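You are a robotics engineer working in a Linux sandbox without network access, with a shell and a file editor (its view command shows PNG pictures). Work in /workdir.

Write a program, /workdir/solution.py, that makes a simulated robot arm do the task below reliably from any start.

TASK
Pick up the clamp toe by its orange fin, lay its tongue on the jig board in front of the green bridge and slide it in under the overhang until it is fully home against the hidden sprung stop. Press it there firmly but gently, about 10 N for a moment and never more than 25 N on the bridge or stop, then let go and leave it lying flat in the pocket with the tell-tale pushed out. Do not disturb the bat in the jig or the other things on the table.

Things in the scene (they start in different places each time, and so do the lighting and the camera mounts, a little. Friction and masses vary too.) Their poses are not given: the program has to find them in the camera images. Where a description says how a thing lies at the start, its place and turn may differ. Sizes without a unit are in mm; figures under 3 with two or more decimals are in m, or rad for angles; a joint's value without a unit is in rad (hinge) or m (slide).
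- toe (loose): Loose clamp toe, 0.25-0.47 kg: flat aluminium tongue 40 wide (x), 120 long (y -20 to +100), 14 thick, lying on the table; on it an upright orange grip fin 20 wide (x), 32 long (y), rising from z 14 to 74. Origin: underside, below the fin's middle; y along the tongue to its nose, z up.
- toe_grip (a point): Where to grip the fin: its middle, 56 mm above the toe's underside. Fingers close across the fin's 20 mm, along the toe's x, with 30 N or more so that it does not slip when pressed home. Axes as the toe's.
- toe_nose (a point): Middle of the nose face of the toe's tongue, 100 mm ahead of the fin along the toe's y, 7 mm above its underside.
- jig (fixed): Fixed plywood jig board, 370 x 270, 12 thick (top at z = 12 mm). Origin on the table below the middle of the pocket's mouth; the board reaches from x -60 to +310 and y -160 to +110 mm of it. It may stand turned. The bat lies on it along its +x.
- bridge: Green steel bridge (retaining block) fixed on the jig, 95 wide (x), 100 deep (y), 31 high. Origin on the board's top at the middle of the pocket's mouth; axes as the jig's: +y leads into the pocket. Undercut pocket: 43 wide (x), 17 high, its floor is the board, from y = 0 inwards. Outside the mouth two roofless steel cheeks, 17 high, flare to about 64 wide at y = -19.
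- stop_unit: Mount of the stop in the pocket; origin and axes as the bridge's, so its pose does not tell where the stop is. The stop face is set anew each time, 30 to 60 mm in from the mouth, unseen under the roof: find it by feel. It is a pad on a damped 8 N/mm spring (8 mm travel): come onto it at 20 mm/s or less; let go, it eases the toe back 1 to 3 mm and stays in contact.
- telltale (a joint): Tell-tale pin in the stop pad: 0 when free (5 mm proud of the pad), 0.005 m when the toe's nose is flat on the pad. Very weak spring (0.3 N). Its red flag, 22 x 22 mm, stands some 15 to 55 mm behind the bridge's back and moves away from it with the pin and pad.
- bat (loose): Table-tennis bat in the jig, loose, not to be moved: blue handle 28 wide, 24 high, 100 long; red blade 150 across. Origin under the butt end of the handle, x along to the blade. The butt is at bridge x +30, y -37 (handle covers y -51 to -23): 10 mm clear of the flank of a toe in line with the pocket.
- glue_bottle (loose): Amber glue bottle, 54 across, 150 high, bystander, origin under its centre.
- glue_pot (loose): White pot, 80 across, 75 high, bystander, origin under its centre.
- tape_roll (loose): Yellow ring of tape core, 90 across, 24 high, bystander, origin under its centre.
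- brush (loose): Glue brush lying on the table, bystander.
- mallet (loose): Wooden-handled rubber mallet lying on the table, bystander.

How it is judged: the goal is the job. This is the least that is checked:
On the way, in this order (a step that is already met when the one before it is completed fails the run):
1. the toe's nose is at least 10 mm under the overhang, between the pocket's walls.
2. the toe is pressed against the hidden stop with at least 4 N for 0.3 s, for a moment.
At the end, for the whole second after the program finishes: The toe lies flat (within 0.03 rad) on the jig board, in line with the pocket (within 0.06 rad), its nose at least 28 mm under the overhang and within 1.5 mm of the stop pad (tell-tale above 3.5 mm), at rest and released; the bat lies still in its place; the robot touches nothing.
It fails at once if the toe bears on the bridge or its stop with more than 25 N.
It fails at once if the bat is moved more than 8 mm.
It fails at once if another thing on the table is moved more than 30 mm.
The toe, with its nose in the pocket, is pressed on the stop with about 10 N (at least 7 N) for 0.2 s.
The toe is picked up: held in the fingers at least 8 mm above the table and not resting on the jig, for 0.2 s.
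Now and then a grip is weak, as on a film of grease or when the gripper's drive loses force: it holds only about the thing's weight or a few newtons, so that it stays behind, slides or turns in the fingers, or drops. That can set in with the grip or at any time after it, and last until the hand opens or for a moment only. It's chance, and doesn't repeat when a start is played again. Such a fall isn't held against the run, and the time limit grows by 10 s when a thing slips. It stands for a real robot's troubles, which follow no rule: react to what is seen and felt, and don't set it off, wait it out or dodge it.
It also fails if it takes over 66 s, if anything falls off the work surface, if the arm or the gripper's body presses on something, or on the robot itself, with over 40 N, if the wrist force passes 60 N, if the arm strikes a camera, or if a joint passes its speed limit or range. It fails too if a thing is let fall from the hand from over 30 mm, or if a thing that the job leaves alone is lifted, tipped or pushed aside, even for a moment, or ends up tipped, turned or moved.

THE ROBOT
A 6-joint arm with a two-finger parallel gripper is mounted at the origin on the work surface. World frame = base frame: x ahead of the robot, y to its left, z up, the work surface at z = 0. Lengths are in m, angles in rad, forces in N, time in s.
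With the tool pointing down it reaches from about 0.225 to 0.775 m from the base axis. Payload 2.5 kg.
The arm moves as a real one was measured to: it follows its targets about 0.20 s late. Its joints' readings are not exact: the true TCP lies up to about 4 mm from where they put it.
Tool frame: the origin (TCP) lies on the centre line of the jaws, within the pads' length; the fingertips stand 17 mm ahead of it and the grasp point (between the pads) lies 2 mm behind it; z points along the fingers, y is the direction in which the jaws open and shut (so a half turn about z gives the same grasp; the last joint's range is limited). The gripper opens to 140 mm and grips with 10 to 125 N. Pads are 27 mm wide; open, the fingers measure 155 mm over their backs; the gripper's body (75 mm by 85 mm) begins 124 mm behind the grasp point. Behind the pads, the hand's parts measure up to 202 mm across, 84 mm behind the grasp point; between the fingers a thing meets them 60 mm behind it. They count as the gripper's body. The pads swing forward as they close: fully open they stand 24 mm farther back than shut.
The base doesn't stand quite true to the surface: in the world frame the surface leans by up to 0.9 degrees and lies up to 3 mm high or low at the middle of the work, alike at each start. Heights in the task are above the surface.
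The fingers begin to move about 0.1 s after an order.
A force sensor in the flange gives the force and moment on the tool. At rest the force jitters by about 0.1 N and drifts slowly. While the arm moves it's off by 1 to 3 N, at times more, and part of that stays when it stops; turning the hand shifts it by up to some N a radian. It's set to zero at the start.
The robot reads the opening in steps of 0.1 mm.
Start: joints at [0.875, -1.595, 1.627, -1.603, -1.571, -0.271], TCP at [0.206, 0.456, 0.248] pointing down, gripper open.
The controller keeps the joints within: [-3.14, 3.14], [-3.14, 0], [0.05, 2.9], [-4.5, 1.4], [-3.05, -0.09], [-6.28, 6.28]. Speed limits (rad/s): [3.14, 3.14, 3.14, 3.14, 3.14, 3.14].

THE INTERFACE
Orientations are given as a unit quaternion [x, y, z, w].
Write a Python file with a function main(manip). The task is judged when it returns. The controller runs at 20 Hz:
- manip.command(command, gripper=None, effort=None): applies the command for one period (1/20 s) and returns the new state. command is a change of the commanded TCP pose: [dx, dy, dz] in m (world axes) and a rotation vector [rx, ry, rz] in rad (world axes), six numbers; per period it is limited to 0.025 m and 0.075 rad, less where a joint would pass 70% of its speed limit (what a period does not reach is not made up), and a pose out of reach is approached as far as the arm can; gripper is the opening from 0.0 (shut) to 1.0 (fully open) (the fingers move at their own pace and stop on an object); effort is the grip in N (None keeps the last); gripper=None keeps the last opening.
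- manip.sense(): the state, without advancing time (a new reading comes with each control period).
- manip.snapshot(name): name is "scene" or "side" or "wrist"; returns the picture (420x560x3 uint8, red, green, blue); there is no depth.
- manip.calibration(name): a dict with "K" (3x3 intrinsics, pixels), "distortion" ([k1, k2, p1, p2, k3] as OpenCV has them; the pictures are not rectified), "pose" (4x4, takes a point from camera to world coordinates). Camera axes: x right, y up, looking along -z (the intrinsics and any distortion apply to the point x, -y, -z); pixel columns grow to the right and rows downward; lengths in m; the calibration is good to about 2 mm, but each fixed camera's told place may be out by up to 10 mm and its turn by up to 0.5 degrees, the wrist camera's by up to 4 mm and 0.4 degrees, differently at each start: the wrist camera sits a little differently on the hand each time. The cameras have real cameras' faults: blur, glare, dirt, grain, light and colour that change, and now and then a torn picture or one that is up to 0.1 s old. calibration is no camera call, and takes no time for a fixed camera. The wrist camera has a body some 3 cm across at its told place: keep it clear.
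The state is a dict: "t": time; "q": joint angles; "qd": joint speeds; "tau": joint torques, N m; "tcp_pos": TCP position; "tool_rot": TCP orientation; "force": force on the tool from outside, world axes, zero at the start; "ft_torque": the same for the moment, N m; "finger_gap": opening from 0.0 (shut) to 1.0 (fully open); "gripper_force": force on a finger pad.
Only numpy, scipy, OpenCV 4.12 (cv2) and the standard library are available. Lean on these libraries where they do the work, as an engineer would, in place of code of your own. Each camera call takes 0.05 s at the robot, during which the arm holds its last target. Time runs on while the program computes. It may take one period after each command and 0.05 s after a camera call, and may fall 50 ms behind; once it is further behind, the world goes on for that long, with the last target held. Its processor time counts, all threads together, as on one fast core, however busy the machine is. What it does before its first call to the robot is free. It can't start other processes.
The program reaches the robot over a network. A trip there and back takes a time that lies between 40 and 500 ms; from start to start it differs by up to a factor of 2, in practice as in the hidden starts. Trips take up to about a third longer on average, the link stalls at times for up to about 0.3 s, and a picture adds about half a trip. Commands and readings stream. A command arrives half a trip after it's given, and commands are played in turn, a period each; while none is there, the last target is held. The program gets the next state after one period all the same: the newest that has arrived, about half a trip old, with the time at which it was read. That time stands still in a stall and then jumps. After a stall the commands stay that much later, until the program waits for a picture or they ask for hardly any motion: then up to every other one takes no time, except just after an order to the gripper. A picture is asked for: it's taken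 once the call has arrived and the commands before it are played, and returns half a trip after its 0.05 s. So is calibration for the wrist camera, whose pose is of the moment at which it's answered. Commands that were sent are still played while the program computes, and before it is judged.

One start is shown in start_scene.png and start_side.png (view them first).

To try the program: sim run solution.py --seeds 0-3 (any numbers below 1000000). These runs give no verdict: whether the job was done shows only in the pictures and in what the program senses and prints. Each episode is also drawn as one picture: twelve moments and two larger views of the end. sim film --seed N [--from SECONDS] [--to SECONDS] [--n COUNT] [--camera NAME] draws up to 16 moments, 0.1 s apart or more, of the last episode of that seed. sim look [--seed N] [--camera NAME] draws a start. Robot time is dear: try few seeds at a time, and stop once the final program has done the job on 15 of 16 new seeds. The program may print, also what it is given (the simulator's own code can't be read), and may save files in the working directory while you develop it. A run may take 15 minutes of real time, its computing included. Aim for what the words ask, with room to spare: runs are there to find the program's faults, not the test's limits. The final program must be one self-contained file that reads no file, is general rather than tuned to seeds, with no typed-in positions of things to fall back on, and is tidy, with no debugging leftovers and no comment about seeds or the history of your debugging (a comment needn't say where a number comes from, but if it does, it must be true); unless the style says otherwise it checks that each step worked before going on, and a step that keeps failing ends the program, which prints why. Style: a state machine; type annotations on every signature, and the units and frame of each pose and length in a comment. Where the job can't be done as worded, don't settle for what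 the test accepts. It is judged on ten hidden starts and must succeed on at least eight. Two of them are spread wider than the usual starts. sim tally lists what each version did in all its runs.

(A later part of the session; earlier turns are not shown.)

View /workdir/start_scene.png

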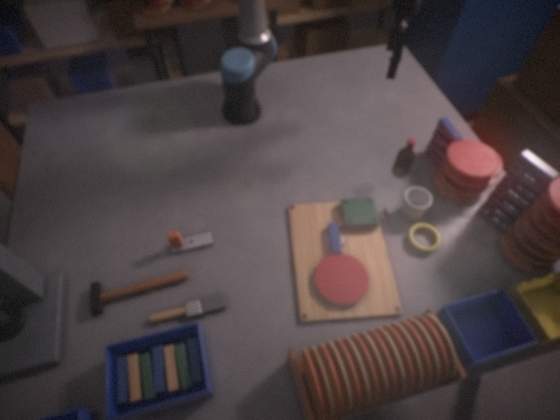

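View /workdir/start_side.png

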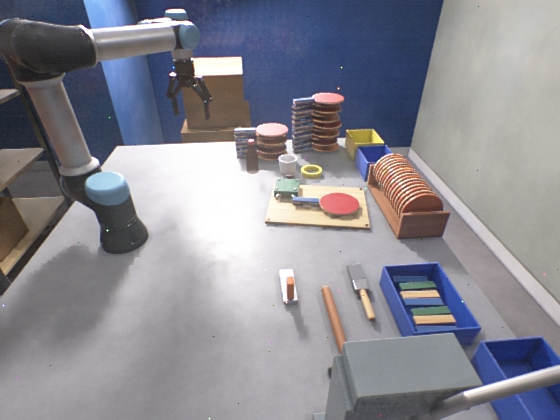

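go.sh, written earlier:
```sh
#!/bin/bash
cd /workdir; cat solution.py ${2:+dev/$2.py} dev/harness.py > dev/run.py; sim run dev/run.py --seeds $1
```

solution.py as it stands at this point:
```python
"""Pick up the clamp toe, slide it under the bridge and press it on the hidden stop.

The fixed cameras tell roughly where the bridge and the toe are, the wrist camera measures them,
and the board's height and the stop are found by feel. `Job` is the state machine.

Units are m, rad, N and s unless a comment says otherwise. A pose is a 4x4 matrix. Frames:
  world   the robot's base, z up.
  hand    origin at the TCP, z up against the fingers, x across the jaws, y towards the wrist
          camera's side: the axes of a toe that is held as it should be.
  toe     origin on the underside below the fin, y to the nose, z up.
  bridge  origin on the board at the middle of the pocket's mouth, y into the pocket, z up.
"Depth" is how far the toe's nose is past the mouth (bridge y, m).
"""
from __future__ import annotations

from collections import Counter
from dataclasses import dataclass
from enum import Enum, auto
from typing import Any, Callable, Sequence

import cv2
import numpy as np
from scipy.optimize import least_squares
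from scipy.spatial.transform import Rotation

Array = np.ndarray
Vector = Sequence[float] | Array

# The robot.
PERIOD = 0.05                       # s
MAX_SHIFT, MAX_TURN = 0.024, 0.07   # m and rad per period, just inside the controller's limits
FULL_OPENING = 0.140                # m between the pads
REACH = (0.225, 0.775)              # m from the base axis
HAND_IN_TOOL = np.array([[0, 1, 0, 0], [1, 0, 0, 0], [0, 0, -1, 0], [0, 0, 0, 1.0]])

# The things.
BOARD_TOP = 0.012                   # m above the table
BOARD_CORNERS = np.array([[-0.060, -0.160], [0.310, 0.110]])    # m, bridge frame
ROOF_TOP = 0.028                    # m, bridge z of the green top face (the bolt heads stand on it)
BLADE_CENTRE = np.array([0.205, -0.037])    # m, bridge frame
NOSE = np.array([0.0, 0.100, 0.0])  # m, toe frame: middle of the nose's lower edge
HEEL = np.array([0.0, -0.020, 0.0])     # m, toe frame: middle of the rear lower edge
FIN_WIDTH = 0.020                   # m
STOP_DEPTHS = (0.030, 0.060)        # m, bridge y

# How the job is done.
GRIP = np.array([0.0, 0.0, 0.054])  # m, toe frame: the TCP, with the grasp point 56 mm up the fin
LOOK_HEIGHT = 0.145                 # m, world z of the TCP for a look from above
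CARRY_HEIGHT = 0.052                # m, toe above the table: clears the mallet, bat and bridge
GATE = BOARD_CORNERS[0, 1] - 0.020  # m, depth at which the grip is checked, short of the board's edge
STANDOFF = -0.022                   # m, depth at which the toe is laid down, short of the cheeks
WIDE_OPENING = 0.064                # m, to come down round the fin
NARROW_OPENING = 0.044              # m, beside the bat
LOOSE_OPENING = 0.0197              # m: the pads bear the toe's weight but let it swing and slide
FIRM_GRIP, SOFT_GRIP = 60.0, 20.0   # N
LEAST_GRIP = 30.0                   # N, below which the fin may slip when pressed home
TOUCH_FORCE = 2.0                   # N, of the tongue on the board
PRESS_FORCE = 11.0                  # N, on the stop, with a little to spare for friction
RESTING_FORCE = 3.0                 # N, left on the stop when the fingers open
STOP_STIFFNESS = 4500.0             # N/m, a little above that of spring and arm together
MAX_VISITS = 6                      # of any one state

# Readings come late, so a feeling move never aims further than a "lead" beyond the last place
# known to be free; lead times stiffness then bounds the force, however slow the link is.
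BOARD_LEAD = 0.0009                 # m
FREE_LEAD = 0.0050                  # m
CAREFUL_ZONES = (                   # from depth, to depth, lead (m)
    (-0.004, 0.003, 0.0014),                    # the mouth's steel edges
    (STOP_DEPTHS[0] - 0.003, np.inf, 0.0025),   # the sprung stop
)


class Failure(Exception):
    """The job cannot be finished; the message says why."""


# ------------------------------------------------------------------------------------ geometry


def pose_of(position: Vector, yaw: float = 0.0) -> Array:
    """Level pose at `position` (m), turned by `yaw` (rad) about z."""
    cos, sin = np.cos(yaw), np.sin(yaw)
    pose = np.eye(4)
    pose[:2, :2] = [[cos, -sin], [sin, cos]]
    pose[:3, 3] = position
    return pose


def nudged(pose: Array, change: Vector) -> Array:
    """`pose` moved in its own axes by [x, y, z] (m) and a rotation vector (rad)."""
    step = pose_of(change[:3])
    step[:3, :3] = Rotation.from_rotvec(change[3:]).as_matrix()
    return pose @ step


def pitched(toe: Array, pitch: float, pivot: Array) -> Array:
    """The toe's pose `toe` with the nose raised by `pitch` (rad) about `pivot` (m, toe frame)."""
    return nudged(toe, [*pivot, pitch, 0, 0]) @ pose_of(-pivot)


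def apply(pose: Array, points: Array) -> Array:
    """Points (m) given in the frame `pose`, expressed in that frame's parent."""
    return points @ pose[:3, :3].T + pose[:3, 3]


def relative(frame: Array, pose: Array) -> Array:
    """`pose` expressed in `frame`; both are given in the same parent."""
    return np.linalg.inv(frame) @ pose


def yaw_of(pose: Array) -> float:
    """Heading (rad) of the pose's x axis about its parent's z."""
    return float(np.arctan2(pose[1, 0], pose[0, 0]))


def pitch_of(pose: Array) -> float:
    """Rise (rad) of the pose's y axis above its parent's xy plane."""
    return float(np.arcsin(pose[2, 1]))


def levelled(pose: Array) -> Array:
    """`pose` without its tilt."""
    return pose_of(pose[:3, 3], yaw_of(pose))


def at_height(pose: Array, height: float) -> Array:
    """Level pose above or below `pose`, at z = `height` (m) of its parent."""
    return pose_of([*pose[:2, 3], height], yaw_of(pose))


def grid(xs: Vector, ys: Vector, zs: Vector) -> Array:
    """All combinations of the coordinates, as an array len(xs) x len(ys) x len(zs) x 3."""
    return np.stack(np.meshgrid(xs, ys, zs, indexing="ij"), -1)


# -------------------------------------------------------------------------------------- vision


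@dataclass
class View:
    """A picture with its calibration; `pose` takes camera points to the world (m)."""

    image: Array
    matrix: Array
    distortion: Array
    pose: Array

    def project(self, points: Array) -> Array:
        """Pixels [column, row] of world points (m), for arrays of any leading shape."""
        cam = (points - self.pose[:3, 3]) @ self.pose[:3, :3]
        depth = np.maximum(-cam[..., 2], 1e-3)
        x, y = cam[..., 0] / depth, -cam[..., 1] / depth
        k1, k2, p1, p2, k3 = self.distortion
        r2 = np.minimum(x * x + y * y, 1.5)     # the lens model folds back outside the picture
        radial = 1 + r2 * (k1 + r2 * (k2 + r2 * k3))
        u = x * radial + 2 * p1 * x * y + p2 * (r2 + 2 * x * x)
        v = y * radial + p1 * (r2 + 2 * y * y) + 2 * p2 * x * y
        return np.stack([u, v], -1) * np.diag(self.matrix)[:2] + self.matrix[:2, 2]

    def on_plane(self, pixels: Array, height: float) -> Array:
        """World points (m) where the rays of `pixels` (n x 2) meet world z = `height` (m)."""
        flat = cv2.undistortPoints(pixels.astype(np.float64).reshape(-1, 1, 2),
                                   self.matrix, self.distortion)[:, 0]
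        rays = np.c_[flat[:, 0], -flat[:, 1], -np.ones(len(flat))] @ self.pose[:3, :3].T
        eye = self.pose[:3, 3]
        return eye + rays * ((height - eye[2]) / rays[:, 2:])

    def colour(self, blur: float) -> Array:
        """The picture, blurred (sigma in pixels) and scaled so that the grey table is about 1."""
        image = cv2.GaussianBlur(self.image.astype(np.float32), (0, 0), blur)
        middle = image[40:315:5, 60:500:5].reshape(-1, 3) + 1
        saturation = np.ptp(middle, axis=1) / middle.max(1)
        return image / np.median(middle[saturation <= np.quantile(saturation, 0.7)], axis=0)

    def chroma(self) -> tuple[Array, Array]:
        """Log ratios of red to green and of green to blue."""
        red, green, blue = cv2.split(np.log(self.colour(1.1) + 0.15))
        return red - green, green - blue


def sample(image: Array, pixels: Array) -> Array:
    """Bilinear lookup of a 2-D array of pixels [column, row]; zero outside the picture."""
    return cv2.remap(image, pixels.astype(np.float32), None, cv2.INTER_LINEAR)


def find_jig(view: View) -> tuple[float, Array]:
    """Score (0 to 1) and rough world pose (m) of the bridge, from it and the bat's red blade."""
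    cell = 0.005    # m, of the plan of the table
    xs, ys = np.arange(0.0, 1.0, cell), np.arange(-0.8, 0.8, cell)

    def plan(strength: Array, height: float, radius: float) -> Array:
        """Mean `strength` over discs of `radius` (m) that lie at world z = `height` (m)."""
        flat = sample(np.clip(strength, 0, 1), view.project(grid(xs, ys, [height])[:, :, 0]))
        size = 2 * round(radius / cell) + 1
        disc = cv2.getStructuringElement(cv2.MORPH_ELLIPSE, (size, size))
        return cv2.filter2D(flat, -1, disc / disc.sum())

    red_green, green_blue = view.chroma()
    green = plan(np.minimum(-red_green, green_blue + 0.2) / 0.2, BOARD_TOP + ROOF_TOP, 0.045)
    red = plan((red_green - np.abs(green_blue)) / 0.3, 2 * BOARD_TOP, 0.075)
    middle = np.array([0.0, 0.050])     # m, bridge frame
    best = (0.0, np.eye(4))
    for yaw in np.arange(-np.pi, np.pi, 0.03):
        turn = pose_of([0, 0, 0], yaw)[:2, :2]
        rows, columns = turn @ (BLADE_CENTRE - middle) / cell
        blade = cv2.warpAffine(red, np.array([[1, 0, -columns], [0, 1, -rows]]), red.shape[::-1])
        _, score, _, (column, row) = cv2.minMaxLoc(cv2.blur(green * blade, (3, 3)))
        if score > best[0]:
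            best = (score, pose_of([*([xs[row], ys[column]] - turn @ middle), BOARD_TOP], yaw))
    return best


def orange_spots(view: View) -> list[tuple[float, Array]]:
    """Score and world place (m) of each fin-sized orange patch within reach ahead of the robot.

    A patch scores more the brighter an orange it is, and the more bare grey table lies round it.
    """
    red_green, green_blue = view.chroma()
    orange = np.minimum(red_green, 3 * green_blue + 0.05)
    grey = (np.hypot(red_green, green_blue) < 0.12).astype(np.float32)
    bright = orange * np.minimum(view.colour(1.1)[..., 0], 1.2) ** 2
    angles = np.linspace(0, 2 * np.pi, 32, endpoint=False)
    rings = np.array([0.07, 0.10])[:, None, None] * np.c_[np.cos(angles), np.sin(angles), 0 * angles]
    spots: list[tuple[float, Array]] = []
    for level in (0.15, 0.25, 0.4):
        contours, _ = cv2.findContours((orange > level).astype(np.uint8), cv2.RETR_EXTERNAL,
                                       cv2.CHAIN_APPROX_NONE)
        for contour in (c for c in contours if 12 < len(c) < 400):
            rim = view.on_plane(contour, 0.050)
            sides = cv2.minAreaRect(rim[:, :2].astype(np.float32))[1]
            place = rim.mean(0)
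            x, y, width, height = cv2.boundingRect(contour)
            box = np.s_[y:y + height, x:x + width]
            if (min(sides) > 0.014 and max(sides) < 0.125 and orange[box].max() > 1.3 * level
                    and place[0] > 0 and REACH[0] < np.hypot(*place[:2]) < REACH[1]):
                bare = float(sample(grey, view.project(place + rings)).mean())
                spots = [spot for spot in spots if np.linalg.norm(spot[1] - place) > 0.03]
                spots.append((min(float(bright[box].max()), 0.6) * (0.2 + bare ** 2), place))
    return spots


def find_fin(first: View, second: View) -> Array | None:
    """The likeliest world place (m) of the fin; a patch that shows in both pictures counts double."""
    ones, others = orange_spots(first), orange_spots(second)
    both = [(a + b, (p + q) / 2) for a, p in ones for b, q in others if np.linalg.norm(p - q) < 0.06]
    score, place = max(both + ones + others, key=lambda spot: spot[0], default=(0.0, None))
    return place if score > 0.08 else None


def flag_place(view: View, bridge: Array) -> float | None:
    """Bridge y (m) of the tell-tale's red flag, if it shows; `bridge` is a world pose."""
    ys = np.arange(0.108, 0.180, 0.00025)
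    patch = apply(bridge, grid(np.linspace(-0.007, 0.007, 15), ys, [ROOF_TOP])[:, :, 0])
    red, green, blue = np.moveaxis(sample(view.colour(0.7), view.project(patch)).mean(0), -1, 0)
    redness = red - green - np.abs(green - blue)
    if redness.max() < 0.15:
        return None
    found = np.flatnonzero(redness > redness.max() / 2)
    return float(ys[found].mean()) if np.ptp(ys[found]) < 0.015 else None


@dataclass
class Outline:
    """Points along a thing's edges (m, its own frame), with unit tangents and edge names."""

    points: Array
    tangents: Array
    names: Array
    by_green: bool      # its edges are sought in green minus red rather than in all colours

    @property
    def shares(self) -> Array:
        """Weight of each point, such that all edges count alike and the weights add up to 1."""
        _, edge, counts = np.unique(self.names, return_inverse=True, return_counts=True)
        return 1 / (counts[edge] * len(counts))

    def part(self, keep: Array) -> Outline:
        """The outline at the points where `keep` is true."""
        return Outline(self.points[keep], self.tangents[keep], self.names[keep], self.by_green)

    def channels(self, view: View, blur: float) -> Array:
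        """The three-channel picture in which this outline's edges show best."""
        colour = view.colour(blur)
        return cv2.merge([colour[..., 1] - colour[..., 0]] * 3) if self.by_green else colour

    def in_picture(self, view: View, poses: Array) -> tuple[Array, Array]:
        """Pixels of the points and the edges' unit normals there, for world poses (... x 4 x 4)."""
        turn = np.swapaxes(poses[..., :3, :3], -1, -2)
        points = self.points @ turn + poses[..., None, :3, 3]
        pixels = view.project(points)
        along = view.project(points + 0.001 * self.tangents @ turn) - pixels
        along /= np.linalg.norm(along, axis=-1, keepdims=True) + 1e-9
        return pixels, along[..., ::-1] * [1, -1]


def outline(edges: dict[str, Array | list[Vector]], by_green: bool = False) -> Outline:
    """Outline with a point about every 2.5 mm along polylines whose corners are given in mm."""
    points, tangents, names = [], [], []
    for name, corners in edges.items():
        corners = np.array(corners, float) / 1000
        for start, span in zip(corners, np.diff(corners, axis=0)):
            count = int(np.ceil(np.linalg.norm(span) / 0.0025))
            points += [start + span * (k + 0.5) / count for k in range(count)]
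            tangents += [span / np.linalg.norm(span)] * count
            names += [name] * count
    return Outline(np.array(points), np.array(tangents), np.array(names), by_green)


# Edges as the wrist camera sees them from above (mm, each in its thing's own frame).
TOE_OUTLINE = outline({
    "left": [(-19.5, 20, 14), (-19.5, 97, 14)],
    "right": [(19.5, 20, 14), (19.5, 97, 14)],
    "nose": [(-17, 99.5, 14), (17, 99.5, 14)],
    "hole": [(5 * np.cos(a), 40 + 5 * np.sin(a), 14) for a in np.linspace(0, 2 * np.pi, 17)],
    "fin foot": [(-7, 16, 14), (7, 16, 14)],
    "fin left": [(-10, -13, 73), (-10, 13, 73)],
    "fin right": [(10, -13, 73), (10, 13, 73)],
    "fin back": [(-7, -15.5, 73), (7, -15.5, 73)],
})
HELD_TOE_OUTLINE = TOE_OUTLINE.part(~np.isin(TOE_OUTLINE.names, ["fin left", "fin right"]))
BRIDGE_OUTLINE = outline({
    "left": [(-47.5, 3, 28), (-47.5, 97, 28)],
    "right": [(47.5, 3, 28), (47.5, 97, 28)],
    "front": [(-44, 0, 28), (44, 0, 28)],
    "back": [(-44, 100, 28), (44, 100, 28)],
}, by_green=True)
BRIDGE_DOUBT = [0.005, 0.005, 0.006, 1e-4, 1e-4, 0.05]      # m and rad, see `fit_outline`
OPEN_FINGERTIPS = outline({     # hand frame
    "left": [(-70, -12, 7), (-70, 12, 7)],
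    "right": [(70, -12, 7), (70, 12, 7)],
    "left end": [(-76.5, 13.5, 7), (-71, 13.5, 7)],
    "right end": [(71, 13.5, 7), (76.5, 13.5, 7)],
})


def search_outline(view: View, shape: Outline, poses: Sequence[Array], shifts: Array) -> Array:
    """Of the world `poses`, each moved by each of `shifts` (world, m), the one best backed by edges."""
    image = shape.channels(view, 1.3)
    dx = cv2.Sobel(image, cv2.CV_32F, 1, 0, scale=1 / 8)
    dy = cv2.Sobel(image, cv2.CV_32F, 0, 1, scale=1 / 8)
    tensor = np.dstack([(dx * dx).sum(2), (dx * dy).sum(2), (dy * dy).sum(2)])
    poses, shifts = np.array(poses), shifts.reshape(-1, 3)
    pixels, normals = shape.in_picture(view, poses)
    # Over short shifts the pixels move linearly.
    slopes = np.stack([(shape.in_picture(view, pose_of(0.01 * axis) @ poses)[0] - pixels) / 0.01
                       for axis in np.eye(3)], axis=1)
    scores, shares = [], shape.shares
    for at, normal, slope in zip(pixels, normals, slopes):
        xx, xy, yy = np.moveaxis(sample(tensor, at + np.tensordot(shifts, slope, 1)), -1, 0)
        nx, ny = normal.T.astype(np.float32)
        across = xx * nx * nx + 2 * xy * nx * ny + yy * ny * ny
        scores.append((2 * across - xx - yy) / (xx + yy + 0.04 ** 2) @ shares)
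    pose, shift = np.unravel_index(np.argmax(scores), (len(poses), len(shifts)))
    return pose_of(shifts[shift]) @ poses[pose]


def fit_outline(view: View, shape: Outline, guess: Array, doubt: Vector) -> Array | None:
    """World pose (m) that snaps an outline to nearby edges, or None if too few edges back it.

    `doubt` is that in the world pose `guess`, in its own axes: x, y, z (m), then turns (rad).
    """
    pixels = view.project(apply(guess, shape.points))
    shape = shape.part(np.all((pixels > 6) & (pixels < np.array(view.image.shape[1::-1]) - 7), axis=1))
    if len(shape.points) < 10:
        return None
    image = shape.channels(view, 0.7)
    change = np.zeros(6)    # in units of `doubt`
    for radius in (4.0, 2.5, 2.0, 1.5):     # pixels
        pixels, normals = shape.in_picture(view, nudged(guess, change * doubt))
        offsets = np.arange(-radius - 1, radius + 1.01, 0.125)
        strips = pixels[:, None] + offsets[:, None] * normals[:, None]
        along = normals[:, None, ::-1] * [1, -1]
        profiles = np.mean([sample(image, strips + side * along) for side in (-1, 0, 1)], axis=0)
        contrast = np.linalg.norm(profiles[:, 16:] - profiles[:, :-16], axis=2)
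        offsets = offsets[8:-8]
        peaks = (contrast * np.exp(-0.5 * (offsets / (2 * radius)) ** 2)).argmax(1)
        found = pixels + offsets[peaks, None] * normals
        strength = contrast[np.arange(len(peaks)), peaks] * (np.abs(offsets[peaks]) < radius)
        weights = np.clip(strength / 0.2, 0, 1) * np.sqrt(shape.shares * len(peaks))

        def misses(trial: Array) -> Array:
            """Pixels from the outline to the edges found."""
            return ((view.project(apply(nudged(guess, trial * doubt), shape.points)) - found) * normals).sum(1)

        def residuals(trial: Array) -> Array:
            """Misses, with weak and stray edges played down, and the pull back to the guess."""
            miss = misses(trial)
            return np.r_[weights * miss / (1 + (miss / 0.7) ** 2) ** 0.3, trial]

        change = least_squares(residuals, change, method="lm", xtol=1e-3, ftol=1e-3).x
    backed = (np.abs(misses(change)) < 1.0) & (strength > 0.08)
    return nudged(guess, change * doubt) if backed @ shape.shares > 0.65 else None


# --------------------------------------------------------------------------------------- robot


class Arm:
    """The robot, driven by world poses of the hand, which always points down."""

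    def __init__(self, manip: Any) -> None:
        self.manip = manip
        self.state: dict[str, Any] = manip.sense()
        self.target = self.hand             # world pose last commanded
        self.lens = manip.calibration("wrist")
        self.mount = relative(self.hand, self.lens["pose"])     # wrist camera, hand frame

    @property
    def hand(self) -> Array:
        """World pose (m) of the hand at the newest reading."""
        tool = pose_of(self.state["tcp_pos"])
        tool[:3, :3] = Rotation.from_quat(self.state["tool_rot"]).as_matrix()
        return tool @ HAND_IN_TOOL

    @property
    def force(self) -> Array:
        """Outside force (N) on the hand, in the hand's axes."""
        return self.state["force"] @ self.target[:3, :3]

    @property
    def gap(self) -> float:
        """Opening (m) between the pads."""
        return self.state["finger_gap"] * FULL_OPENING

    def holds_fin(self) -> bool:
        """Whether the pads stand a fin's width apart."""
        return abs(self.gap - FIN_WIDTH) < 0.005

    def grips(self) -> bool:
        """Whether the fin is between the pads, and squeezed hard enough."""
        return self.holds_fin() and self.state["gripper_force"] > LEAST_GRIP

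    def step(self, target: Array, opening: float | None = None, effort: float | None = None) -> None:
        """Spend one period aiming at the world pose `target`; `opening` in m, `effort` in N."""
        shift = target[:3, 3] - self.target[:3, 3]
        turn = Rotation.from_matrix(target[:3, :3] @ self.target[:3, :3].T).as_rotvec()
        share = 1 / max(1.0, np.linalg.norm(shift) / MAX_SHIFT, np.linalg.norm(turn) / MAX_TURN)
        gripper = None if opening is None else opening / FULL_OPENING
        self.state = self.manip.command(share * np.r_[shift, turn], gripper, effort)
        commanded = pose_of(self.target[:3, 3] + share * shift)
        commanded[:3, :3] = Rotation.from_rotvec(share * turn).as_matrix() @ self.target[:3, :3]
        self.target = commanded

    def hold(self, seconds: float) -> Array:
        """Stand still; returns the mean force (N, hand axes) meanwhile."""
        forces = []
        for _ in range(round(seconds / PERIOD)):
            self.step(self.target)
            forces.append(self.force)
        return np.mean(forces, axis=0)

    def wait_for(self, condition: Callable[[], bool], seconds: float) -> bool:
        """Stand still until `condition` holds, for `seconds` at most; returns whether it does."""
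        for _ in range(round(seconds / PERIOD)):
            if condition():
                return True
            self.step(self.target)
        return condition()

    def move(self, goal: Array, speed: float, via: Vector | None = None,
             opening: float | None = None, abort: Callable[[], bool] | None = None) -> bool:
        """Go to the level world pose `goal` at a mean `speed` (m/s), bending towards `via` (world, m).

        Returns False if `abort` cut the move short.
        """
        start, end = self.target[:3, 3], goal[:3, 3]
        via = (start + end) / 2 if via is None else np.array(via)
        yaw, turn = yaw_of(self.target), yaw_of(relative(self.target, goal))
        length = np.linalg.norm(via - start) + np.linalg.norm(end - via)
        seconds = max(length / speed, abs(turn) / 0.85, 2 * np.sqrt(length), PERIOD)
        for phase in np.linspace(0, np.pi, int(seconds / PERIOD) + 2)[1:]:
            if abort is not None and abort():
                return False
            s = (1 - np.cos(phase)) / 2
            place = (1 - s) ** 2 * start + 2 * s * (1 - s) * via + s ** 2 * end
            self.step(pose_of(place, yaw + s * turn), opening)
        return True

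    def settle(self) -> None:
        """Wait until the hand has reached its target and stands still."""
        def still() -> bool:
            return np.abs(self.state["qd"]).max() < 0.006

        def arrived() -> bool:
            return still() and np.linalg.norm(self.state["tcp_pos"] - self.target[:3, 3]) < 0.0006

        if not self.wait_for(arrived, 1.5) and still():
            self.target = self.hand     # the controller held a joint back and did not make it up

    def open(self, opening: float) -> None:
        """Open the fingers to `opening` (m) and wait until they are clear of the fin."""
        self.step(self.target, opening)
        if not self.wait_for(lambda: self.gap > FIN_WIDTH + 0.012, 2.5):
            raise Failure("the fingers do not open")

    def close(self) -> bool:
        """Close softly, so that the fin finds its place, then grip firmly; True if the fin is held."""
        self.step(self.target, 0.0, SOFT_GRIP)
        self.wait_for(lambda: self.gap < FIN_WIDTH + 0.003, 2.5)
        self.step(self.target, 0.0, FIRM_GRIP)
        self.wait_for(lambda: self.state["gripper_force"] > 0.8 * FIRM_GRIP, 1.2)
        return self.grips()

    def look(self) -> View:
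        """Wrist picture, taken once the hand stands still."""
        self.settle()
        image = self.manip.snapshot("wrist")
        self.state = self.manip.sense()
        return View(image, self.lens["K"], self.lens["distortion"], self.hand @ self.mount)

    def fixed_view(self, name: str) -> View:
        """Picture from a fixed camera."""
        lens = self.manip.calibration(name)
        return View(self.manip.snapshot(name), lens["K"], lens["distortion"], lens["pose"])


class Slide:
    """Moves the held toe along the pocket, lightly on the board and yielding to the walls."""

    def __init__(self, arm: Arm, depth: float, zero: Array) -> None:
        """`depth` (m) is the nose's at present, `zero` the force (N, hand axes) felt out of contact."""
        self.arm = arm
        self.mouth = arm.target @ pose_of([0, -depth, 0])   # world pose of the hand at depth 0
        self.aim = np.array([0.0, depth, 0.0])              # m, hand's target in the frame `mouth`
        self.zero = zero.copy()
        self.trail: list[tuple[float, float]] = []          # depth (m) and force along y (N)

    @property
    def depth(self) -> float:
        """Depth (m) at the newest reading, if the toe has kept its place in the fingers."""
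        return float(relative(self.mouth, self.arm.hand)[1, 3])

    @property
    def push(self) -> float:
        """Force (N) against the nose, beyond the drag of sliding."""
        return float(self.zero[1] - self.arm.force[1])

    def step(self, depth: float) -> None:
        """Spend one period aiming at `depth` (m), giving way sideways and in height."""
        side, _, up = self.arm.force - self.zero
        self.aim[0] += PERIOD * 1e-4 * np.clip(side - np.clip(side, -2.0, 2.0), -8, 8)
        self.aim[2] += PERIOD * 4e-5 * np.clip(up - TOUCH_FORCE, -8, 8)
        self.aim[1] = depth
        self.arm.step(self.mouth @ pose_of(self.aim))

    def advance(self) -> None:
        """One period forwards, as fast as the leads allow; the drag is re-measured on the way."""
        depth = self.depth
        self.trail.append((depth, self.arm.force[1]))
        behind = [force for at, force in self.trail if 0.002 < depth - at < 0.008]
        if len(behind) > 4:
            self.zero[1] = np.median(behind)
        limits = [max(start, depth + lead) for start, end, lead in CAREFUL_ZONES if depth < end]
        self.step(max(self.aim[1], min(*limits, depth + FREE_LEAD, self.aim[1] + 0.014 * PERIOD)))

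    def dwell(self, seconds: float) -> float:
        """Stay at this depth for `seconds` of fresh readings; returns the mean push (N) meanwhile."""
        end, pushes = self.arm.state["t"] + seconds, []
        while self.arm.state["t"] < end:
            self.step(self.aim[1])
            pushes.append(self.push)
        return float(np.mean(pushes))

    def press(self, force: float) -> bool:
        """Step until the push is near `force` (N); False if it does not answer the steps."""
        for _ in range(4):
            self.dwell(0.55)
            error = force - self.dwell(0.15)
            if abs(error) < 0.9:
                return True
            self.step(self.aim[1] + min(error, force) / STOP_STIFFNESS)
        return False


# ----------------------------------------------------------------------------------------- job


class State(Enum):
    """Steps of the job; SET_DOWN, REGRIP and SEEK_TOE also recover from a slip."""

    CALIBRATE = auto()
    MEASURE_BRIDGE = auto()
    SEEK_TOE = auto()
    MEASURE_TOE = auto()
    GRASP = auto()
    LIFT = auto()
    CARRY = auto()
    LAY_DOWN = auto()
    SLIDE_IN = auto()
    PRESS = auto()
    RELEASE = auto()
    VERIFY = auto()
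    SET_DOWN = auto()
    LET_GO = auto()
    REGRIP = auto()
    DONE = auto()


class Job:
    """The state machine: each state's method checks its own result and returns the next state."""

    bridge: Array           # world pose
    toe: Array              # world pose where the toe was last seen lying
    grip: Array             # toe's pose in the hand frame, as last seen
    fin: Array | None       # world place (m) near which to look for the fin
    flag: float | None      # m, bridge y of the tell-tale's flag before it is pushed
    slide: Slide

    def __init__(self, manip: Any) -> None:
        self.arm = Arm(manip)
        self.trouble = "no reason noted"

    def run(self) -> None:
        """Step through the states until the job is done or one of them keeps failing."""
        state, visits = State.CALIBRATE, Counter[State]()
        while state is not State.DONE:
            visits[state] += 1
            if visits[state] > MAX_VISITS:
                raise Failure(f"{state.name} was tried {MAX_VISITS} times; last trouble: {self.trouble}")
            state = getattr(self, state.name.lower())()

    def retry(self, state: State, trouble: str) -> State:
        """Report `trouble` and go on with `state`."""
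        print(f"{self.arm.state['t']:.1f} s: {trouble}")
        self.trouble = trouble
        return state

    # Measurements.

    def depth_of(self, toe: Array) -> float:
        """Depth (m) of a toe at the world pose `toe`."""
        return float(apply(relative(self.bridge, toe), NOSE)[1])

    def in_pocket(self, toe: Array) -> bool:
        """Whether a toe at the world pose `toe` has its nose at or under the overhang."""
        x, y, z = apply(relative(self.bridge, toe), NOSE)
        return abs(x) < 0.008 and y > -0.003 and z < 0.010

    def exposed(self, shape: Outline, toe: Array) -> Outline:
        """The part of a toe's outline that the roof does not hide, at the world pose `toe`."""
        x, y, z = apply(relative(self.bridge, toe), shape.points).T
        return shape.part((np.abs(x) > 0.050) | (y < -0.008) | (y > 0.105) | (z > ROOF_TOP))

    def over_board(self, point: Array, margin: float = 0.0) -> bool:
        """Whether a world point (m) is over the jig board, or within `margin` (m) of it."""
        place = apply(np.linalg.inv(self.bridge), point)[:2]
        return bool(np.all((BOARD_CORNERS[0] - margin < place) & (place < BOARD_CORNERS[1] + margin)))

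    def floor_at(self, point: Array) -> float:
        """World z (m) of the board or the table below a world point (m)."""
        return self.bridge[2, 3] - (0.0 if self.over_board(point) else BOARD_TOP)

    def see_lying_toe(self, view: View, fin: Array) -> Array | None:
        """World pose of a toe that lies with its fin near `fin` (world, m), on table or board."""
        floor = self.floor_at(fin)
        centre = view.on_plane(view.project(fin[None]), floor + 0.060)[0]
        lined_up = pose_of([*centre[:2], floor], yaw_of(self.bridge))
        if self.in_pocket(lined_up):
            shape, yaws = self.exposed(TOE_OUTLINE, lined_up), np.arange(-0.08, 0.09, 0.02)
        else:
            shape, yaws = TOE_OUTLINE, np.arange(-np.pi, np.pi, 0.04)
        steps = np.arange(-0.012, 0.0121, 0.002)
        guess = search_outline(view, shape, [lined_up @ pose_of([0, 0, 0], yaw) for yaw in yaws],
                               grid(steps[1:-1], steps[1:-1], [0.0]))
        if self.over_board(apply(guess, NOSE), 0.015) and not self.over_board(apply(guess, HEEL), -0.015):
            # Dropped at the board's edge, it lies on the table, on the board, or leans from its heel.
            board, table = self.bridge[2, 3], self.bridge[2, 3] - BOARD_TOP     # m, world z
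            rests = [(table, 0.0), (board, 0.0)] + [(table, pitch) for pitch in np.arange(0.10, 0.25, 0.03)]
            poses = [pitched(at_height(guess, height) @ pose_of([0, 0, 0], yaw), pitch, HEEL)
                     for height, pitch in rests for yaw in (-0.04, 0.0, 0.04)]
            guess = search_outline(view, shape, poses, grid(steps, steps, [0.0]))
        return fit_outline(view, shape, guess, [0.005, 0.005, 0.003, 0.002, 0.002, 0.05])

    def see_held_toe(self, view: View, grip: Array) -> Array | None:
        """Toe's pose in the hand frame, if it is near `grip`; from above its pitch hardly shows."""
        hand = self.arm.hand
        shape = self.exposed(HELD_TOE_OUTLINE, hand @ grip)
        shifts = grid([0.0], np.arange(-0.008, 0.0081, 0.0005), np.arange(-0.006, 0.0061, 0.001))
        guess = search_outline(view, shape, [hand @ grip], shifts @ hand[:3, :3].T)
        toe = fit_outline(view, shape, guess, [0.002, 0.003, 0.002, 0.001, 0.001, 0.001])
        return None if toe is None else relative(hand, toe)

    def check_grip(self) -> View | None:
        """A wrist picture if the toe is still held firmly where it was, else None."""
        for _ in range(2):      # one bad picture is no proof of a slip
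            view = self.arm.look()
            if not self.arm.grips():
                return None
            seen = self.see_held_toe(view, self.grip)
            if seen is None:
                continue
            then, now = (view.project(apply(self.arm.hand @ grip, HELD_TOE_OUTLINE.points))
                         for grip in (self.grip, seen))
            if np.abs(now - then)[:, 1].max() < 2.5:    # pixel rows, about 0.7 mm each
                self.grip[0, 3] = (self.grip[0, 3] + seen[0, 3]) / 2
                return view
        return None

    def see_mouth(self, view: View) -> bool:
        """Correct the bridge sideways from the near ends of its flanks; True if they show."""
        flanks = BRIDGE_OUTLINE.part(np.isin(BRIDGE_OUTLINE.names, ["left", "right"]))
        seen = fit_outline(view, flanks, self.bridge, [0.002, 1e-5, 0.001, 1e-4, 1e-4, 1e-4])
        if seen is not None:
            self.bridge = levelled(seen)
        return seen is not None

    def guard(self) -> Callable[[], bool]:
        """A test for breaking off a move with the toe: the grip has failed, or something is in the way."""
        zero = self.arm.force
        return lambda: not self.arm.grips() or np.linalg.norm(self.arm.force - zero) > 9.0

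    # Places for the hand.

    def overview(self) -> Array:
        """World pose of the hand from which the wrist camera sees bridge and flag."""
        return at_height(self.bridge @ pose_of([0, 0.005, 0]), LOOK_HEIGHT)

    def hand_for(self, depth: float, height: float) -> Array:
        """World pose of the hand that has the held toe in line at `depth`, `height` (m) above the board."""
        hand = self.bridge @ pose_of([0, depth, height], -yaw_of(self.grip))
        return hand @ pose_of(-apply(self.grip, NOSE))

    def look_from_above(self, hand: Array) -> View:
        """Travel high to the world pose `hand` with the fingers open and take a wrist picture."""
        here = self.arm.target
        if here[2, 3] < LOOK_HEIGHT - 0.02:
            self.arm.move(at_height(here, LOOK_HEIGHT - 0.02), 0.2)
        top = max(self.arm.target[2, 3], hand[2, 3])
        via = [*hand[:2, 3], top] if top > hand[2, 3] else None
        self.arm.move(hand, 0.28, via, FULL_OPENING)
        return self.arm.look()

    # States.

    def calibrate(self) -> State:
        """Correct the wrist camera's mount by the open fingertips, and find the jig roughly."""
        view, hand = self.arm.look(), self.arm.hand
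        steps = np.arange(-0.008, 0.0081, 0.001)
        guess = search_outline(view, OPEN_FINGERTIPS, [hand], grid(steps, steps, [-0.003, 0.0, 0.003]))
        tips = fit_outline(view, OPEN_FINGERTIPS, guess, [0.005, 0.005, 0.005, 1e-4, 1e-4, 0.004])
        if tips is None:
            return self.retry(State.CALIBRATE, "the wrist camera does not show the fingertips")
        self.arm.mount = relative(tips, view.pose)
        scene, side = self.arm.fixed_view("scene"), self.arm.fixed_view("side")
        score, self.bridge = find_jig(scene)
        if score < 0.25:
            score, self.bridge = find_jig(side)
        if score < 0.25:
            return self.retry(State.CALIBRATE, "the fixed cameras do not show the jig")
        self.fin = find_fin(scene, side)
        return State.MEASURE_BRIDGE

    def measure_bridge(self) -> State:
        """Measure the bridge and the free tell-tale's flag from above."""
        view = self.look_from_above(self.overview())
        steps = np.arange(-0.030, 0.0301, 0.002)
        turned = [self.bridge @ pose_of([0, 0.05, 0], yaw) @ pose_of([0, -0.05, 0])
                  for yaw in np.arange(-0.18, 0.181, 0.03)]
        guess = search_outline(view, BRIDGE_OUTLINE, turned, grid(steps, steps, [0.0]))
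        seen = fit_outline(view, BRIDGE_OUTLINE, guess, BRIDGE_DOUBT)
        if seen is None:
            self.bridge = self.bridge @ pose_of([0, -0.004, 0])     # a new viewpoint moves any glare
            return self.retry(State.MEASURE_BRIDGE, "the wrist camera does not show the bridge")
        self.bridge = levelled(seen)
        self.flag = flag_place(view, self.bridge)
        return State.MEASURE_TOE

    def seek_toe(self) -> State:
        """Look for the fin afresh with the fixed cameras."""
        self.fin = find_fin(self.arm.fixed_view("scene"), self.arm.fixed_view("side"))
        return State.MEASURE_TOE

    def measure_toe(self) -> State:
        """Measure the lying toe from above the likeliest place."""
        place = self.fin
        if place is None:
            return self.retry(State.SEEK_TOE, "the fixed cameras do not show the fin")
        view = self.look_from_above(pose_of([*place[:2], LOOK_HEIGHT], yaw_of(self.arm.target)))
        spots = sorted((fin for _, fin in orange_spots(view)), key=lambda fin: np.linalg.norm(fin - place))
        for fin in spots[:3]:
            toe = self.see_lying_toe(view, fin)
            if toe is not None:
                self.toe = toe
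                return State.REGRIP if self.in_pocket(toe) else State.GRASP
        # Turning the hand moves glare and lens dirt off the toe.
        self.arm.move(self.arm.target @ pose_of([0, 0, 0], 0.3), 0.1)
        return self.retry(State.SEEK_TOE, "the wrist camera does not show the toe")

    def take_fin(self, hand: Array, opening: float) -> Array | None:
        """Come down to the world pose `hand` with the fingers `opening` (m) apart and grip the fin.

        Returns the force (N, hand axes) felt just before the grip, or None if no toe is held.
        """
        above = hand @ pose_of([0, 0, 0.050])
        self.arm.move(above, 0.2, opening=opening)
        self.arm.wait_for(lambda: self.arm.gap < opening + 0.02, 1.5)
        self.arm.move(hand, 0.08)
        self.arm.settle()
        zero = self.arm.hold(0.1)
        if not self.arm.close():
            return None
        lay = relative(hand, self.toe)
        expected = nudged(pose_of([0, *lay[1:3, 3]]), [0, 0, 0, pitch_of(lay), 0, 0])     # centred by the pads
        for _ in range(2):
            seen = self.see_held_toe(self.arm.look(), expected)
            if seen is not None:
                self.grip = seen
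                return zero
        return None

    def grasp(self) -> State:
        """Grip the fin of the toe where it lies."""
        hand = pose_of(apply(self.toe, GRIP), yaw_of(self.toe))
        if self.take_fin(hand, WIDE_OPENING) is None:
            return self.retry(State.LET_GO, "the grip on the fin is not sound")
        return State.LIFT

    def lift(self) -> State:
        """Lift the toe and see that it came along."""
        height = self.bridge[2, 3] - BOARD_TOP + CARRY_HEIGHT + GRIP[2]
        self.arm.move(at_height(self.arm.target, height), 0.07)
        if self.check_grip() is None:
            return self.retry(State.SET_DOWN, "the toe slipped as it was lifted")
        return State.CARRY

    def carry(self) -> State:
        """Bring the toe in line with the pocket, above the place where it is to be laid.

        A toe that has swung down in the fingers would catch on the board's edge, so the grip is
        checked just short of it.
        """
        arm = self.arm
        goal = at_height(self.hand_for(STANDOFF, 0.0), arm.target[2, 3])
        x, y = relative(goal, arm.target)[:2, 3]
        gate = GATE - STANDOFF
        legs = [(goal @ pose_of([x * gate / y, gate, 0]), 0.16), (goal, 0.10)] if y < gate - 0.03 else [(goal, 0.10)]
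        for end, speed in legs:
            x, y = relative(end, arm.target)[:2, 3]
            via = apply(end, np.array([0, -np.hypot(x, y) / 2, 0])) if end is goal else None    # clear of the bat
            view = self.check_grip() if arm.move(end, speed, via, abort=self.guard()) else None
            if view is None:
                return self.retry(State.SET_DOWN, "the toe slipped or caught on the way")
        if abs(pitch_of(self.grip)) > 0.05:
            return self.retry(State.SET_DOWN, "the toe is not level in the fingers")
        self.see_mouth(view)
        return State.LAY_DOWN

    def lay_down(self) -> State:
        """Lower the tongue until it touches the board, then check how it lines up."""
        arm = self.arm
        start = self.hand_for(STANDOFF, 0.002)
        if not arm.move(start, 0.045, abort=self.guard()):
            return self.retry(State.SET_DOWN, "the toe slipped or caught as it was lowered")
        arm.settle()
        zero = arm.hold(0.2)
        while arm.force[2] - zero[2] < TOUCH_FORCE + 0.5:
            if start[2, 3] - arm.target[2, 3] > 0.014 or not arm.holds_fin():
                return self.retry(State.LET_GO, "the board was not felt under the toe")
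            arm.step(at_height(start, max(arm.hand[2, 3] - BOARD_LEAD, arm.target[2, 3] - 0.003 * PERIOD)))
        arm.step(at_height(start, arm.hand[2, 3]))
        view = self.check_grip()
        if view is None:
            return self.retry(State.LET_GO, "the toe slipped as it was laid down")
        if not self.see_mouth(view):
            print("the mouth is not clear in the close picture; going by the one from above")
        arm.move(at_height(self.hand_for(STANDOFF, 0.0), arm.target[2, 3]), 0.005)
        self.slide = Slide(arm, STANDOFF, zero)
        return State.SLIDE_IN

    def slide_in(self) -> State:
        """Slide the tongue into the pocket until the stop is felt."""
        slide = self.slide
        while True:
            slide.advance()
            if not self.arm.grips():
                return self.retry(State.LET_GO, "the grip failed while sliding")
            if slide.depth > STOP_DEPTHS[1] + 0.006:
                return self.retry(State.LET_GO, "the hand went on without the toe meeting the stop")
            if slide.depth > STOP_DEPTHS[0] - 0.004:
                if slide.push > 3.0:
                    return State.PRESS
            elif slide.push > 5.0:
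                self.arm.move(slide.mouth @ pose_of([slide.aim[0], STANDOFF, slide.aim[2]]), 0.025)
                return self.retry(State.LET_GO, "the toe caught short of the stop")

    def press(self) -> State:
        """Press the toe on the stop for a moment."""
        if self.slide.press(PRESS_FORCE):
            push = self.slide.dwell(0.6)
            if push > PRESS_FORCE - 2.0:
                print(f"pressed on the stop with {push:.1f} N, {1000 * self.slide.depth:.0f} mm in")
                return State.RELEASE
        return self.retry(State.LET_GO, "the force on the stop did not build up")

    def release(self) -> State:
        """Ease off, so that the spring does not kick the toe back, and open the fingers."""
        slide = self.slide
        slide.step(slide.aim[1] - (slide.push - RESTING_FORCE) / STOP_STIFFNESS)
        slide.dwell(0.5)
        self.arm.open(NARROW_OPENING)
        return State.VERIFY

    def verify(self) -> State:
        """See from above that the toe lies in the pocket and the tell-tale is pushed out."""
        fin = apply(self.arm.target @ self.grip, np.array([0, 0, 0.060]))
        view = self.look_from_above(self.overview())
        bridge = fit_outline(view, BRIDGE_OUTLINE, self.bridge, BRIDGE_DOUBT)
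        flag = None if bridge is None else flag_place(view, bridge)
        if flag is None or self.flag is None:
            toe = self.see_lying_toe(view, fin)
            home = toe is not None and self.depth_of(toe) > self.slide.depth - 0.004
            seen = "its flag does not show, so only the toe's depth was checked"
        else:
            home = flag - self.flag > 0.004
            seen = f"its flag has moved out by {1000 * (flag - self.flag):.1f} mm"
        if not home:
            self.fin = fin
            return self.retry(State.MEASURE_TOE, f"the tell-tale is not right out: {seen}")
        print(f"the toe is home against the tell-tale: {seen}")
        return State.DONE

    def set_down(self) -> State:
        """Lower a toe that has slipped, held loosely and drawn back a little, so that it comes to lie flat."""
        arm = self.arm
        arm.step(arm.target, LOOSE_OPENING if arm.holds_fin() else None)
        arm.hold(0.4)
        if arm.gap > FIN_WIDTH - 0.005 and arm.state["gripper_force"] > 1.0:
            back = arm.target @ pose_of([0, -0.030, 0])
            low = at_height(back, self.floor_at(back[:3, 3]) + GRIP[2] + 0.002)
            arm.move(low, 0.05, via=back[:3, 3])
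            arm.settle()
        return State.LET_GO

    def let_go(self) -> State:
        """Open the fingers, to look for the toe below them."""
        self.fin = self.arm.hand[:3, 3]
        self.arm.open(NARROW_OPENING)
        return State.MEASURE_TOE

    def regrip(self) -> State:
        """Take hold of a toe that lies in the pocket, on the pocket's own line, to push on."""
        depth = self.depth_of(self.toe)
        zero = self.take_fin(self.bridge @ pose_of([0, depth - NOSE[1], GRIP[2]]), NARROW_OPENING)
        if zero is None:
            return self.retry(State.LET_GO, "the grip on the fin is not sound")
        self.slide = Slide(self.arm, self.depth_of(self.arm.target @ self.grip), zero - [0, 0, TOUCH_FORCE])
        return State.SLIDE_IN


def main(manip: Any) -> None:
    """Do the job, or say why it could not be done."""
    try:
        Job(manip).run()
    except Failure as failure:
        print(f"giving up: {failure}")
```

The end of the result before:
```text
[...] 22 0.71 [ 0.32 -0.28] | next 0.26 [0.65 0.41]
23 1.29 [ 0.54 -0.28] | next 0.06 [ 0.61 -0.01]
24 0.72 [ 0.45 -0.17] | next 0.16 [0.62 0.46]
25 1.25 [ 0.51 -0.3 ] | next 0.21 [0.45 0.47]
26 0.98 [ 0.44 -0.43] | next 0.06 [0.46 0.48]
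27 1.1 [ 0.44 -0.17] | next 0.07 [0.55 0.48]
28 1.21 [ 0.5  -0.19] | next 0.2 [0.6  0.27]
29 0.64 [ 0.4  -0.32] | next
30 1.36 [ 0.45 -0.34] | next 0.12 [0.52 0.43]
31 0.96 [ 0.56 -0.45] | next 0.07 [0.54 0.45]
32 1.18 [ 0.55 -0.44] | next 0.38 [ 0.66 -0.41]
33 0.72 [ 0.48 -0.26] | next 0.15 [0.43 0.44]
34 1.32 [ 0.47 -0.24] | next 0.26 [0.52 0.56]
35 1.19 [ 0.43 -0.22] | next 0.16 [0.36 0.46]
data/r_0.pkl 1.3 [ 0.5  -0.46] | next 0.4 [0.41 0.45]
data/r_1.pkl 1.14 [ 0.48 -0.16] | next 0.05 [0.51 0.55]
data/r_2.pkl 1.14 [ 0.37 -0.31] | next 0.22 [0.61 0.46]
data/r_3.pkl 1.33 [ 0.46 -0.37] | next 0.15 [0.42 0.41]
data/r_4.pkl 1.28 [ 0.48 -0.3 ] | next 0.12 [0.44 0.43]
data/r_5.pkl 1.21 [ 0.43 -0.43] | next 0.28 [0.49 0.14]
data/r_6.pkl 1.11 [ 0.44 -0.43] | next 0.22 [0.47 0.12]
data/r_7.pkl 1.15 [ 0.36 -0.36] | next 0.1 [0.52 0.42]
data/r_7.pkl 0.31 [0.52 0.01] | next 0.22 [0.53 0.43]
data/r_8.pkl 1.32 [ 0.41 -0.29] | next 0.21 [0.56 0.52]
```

```bash
cd /workdir; python3 - <<'E'
exec(open('dev/ed.py').read())
rep("score > 0.08","score > 0.45")
rep('''        self.fin = find_fin(self.arm.fixed_view("scene"), self.arm.fixed_view("side"))
''','''        fin = find_fin(self.arm.fixed_view("scene"), self.arm.fixed_view("side"))
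        if fin is not None:
            self.fin = fin
''')
rep("MAX_VISITS = 6 ","MAX_VISITS = 7 ")
save()
E
sed -i 's/>-0.235/>-0.265/' dev/i_drop.py; dev/go.sh 7 i_drop; dev/go.sh 8 i_swing; dev/go.sh 9 i_slide
```

```text
seed 7: stopped at 66.00 s: out of time (66.0 s, 0.92 s of it while the program computed)
  peaks (forces smoothed over 0.04 s; joint_speed as a share of its limit): {'wrist_N': 11.55, 'joint_speed': 0.33}
  printed:
      [0.2] calibrate 
      [3.0] measure_bridge [417.22 215.67   4.94] -0.1364 flag 0.13875
      [6.2] measure_toe [ 441.59 -430.28  -10.23] -0.6430 p -0.000
      [9.0] grasp grip [  0.05   0.47 -49.66] nose [  0.05 100.47 -49.68] y 0.0001 p -0.000
    10.7 s: the toe slipped as it was lifted
      [10.7] lift grip [  0.05   0.47 -49.66] nose [  0.05 100.47 -49.68] y 0.0001 p -0.000
      [13.5] set_down 
      [13.8] let_go 
      [15.6] measure_toe [ 422.35 -453.91   -9.51] -0.6568 p -0.000
      [18.2] grasp grip [  0.29   0.56 -50.6 ] nose [  0.29 100.56 -50.65] y 0.0001 p -0.000
      [19.8] lift grip [  0.4    0.56 -50.6 ] nose [  0.4  100.56 -50.65] y 0.0001 p -0.000
    INJECT 23.4083
    23.7 s: the toe slipped or caught on the way
      [23.7] carry grip [  0.42   0.56 -50.6 ] nose [  0.42 100.56 -50.65] y 0.0001 p -0.000 br [417.22 215.67   4.94] h 43.4
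      [24.1] set_down 
      [24.4] let_go 
      [25.9] measure_toe [395.3  -50.58 -10.64] -0.2388 p -0.000
      [28.7] grasp grip [  0.27   0.73 -53.76] nose [  0.26 100.73 -53.77] y 0.0001 p -0.000
    30.6 s: the toe slipped as it was lifted
      [30.6] lift grip [  0.27   0.73 -53.76] nose [  0.26 100.73 -53.77] y 0.0001 p -0.000
      [33.1] set_down 
      [33.4] let_go 
      [35.1] measure_toe [387.09 -79.73 -11.64] -0.2590 p -0.000
    38.0 s: the grip on the fin is not sound
      [38.0] grasp grip [  0.27   0.73 -53.76] nose [  0.26 100.73 -53.77] y 0.0001 p -0.000
      [38.3] let_go 
      [40.0] measure_toe [386.39 -79.83 -11.87] -0.2705 p -0.001
      [42.7] grasp grip [  0.57   0.58 -52.76] nose [  0.57 100.58 -52.82] y 0.0000 p -0.001
      [44.5] lift grip [  0.5    0.58 -52.76] nose [  0.5  100.58 -52.82] y 0.0000 p -0.001
      [47.0] carry grip [  0.17   0.58 -52.76] nose [  0.16 100.58 -52.82] y 0.0000 p -0.001 br [415.91 215.85   4.29] h 41.8
      [51.5] lay_down grip [  0.29   0.58 -52.76] nose [  0.28 100.58 -52.82] y 0.0000 p -0.001 br [415.76 215.87   4.16] h -3.7
      [62.2] slide_in aim [ 0.   57.65 -0.34] depth 55.4 push 3.3
    pressed on the stop with 10.3 N, 57 mm in
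      [64.2] press aim [ 0.   57.9  -0.04] depth 56.7 push 10.2
      [65.1] release 
    data/r_9.pkl
seed 7 drawn, picture: /workdir/pics/film_15_7.png
1 run
seed 8: stopped at 66.00 s: out of time (66.0 s, 1.16 s of it while the program computed)
  peaks (forces smoothed over 0.04 s; joint_speed as a share of its limit): {'wrist_N': 4.33, 'joint_speed': 0.43}
  printed:
      [0.3] calibrate 
      [3.8] measure_bridge [477.07 137.07   4.02] 0.1498 flag 0.12575000000000003
      [6.5] measure_toe [ 346.18 -352.04  -10.96] -0.6593 p -0.000
      [9.9] grasp grip [  0.16  -0.67 -50.6 ] nose [  0.15  99.33 -50.65] y 0.0000 p -0.001
      [11.8] lift grip [  0.25  -0.67 -50.6 ] nose [  0.25  99.33 -50.65] y 0.0000 p -0.001
    INJECT 11.7583
    12.5 s: the toe slipped or caught on the way
      [12.5] carry grip [  0.25  -0.67 -50.6 ] nose [  0.25  99.33 -50.65] y 0.0000 p -0.001 br [477.07 137.07   4.02] h 43.3
      [15.1] set_down 
      [15.4] let_go 
      [17.2] measure_toe [ 387.02 -266.26   -9.87] -0.1986 p -0.000
    20.3 s: the grip on the fin is not sound
      [20.3] grasp grip [  0.25  -0.67 -50.6 ] nose [  0.25  99.33 -50.65] y 0.0000 p -0.001
      [20.8] let_go 
      [22.7] measure_toe [ 386.14 -266.03   -9.96] -0.2196 p -0.000
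      [25.6] grasp grip [  0.19   0.51 -50.76] nose [  0.19 100.51 -50.78] y 0.0000 p -0.000
    27.6 s: the toe slipped as it was lifted
      [27.6] lift grip [  0.19   0.51 -50.76] nose [  0.19 100.51 -50.78] y 0.0000 p -0.000
      [30.2] set_down 
      [30.6] let_go 
      [32.4] measure_toe [ 378.82 -294.89   -9.37] -0.2350 p -0.000
      [35.3] grasp grip [  0.33  -0.15 -51.77] nose [  0.33  99.85 -51.81] y 0.0000 p -0.000
    37.2 s: the toe slipped as it was lifted
      [37.2] lift grip [  0.33  -0.15 -51.77] nose [  0.33  99.85 -51.81] y 0.0000 p -0.000
      [39.7] set_down 
      [40.1] let_go 
      [41.9] measure_toe [ 370.65 -324.13  -11.07] -0.2552 p -0.000
      [44.9] grasp grip [  0.31   0.37 -49.7 ] nose [  0.31 100.37 -49.74] y 0.0000 p -0.000
    46.8 s: the toe slipped as it was lifted
      [46.8] lift grip [  0.31   0.37 -49.7 ] nose [  0.31 100.37 -49.74] y 0.0000 p -0.000
      [49.4] set_down 
      [49.8] let_go 
      [51.6] measure_toe [ 361.56 -352.57   -9.64] -0.2823 p -0.000
      [54.4] grasp grip [  0.24  -0.2  -50.96] nose [  0.24  99.8  -50.99] y 0.0000 p -0.000
      [56.0] lift grip [  0.26  -0.2  -50.96] nose [  0.26  99.8  -50.99] y 0.0000 p -0.000
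    61.4 s: the toe slipped or caught on the way
      [61.4] carry grip [  0.25  -0.2  -50.96] nose [  0.25  99.8  -50.99] y 0.0000 p -0.000 br [477.07 137.07   4.02] h 43.0
      [63.8] set_down 
      [64.1] let_go 
      [65.9] measure_toe [496.06 -16.59  -3.55] 0.1007 p -0.000
    data/r_10.pkl
seed 8 drawn, picture: /workdir/pics/film_16_8.png
1 run
seed 9: ran (45.43 s, 0.42 s of it while the program computed)
  peaks (forces smoothed over 0.04 s; joint_speed as a share of its limit): {'wrist_N': 10.89, 'joint_speed': 0.42}
  printed:
      [0.3] calibrate 
      [3.3] measure_bridge [468.94 180.98   3.71] 0.1418 flag 0.14237500000000003
      [6.1] measure_toe [ 409.76 -296.86   -8.69] -0.4370 p -0.000
      [9.1] grasp grip [  0.45  -0.32 -52.83] nose [  0.45  99.68 -52.86] y -0.0000 p -0.000
      [10.7] lift grip [  0.42  -0.32 -52.83] nose [  0.42  99.68 -52.86] y -0.0000 p -0.000
      [15.6] carry grip [  0.48  -0.32 -52.83] nose [  0.48  99.68 -52.86] y -0.0000 p -0.000 br [467.95 180.84   3.68] h 41.2
      [18.8] lay_down grip [  0.41  -0.32 -52.83] nose [  0.41  99.68 -52.86] y -0.0000 p -0.000 br [467.9  180.83   3.92] h -0.7
    INJECT 23.9333
      [30.3] slide_in aim [ 0.   61.33 -0.46] depth 59.0 push 3.6
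    33.4 s: the force on the stop did not build up
      [33.4] press aim [ 0.   66.28 -0.2 ] depth 64.3 push 5.7
      [33.8] let_go 
      [35.5] measure_toe [474.77 137.5   -0.1 ] 0.1742 p -0.000
      [38.5] regrip grip [  0.25   0.8  -55.79] nose [  0.25 100.8  -55.84] y -0.0000 p -0.000
      [38.9] slide_in aim [ 0.   59.43  0.03] depth 57.1 push 4.2
    pressed on the stop with 10.3 N, 58 mm in
      [41.1] press aim [ 0.   59.73  0.3 ] depth 58.5 push 10.2
      [42.0] release 
    the toe is home against the tell-tale: its flag has moved out by 4.9 mm
      [44.0] verify 
    data/r_11.pkl
seed 9 drawn, picture: /workdir/pics/film_17_9.png
1 run
```

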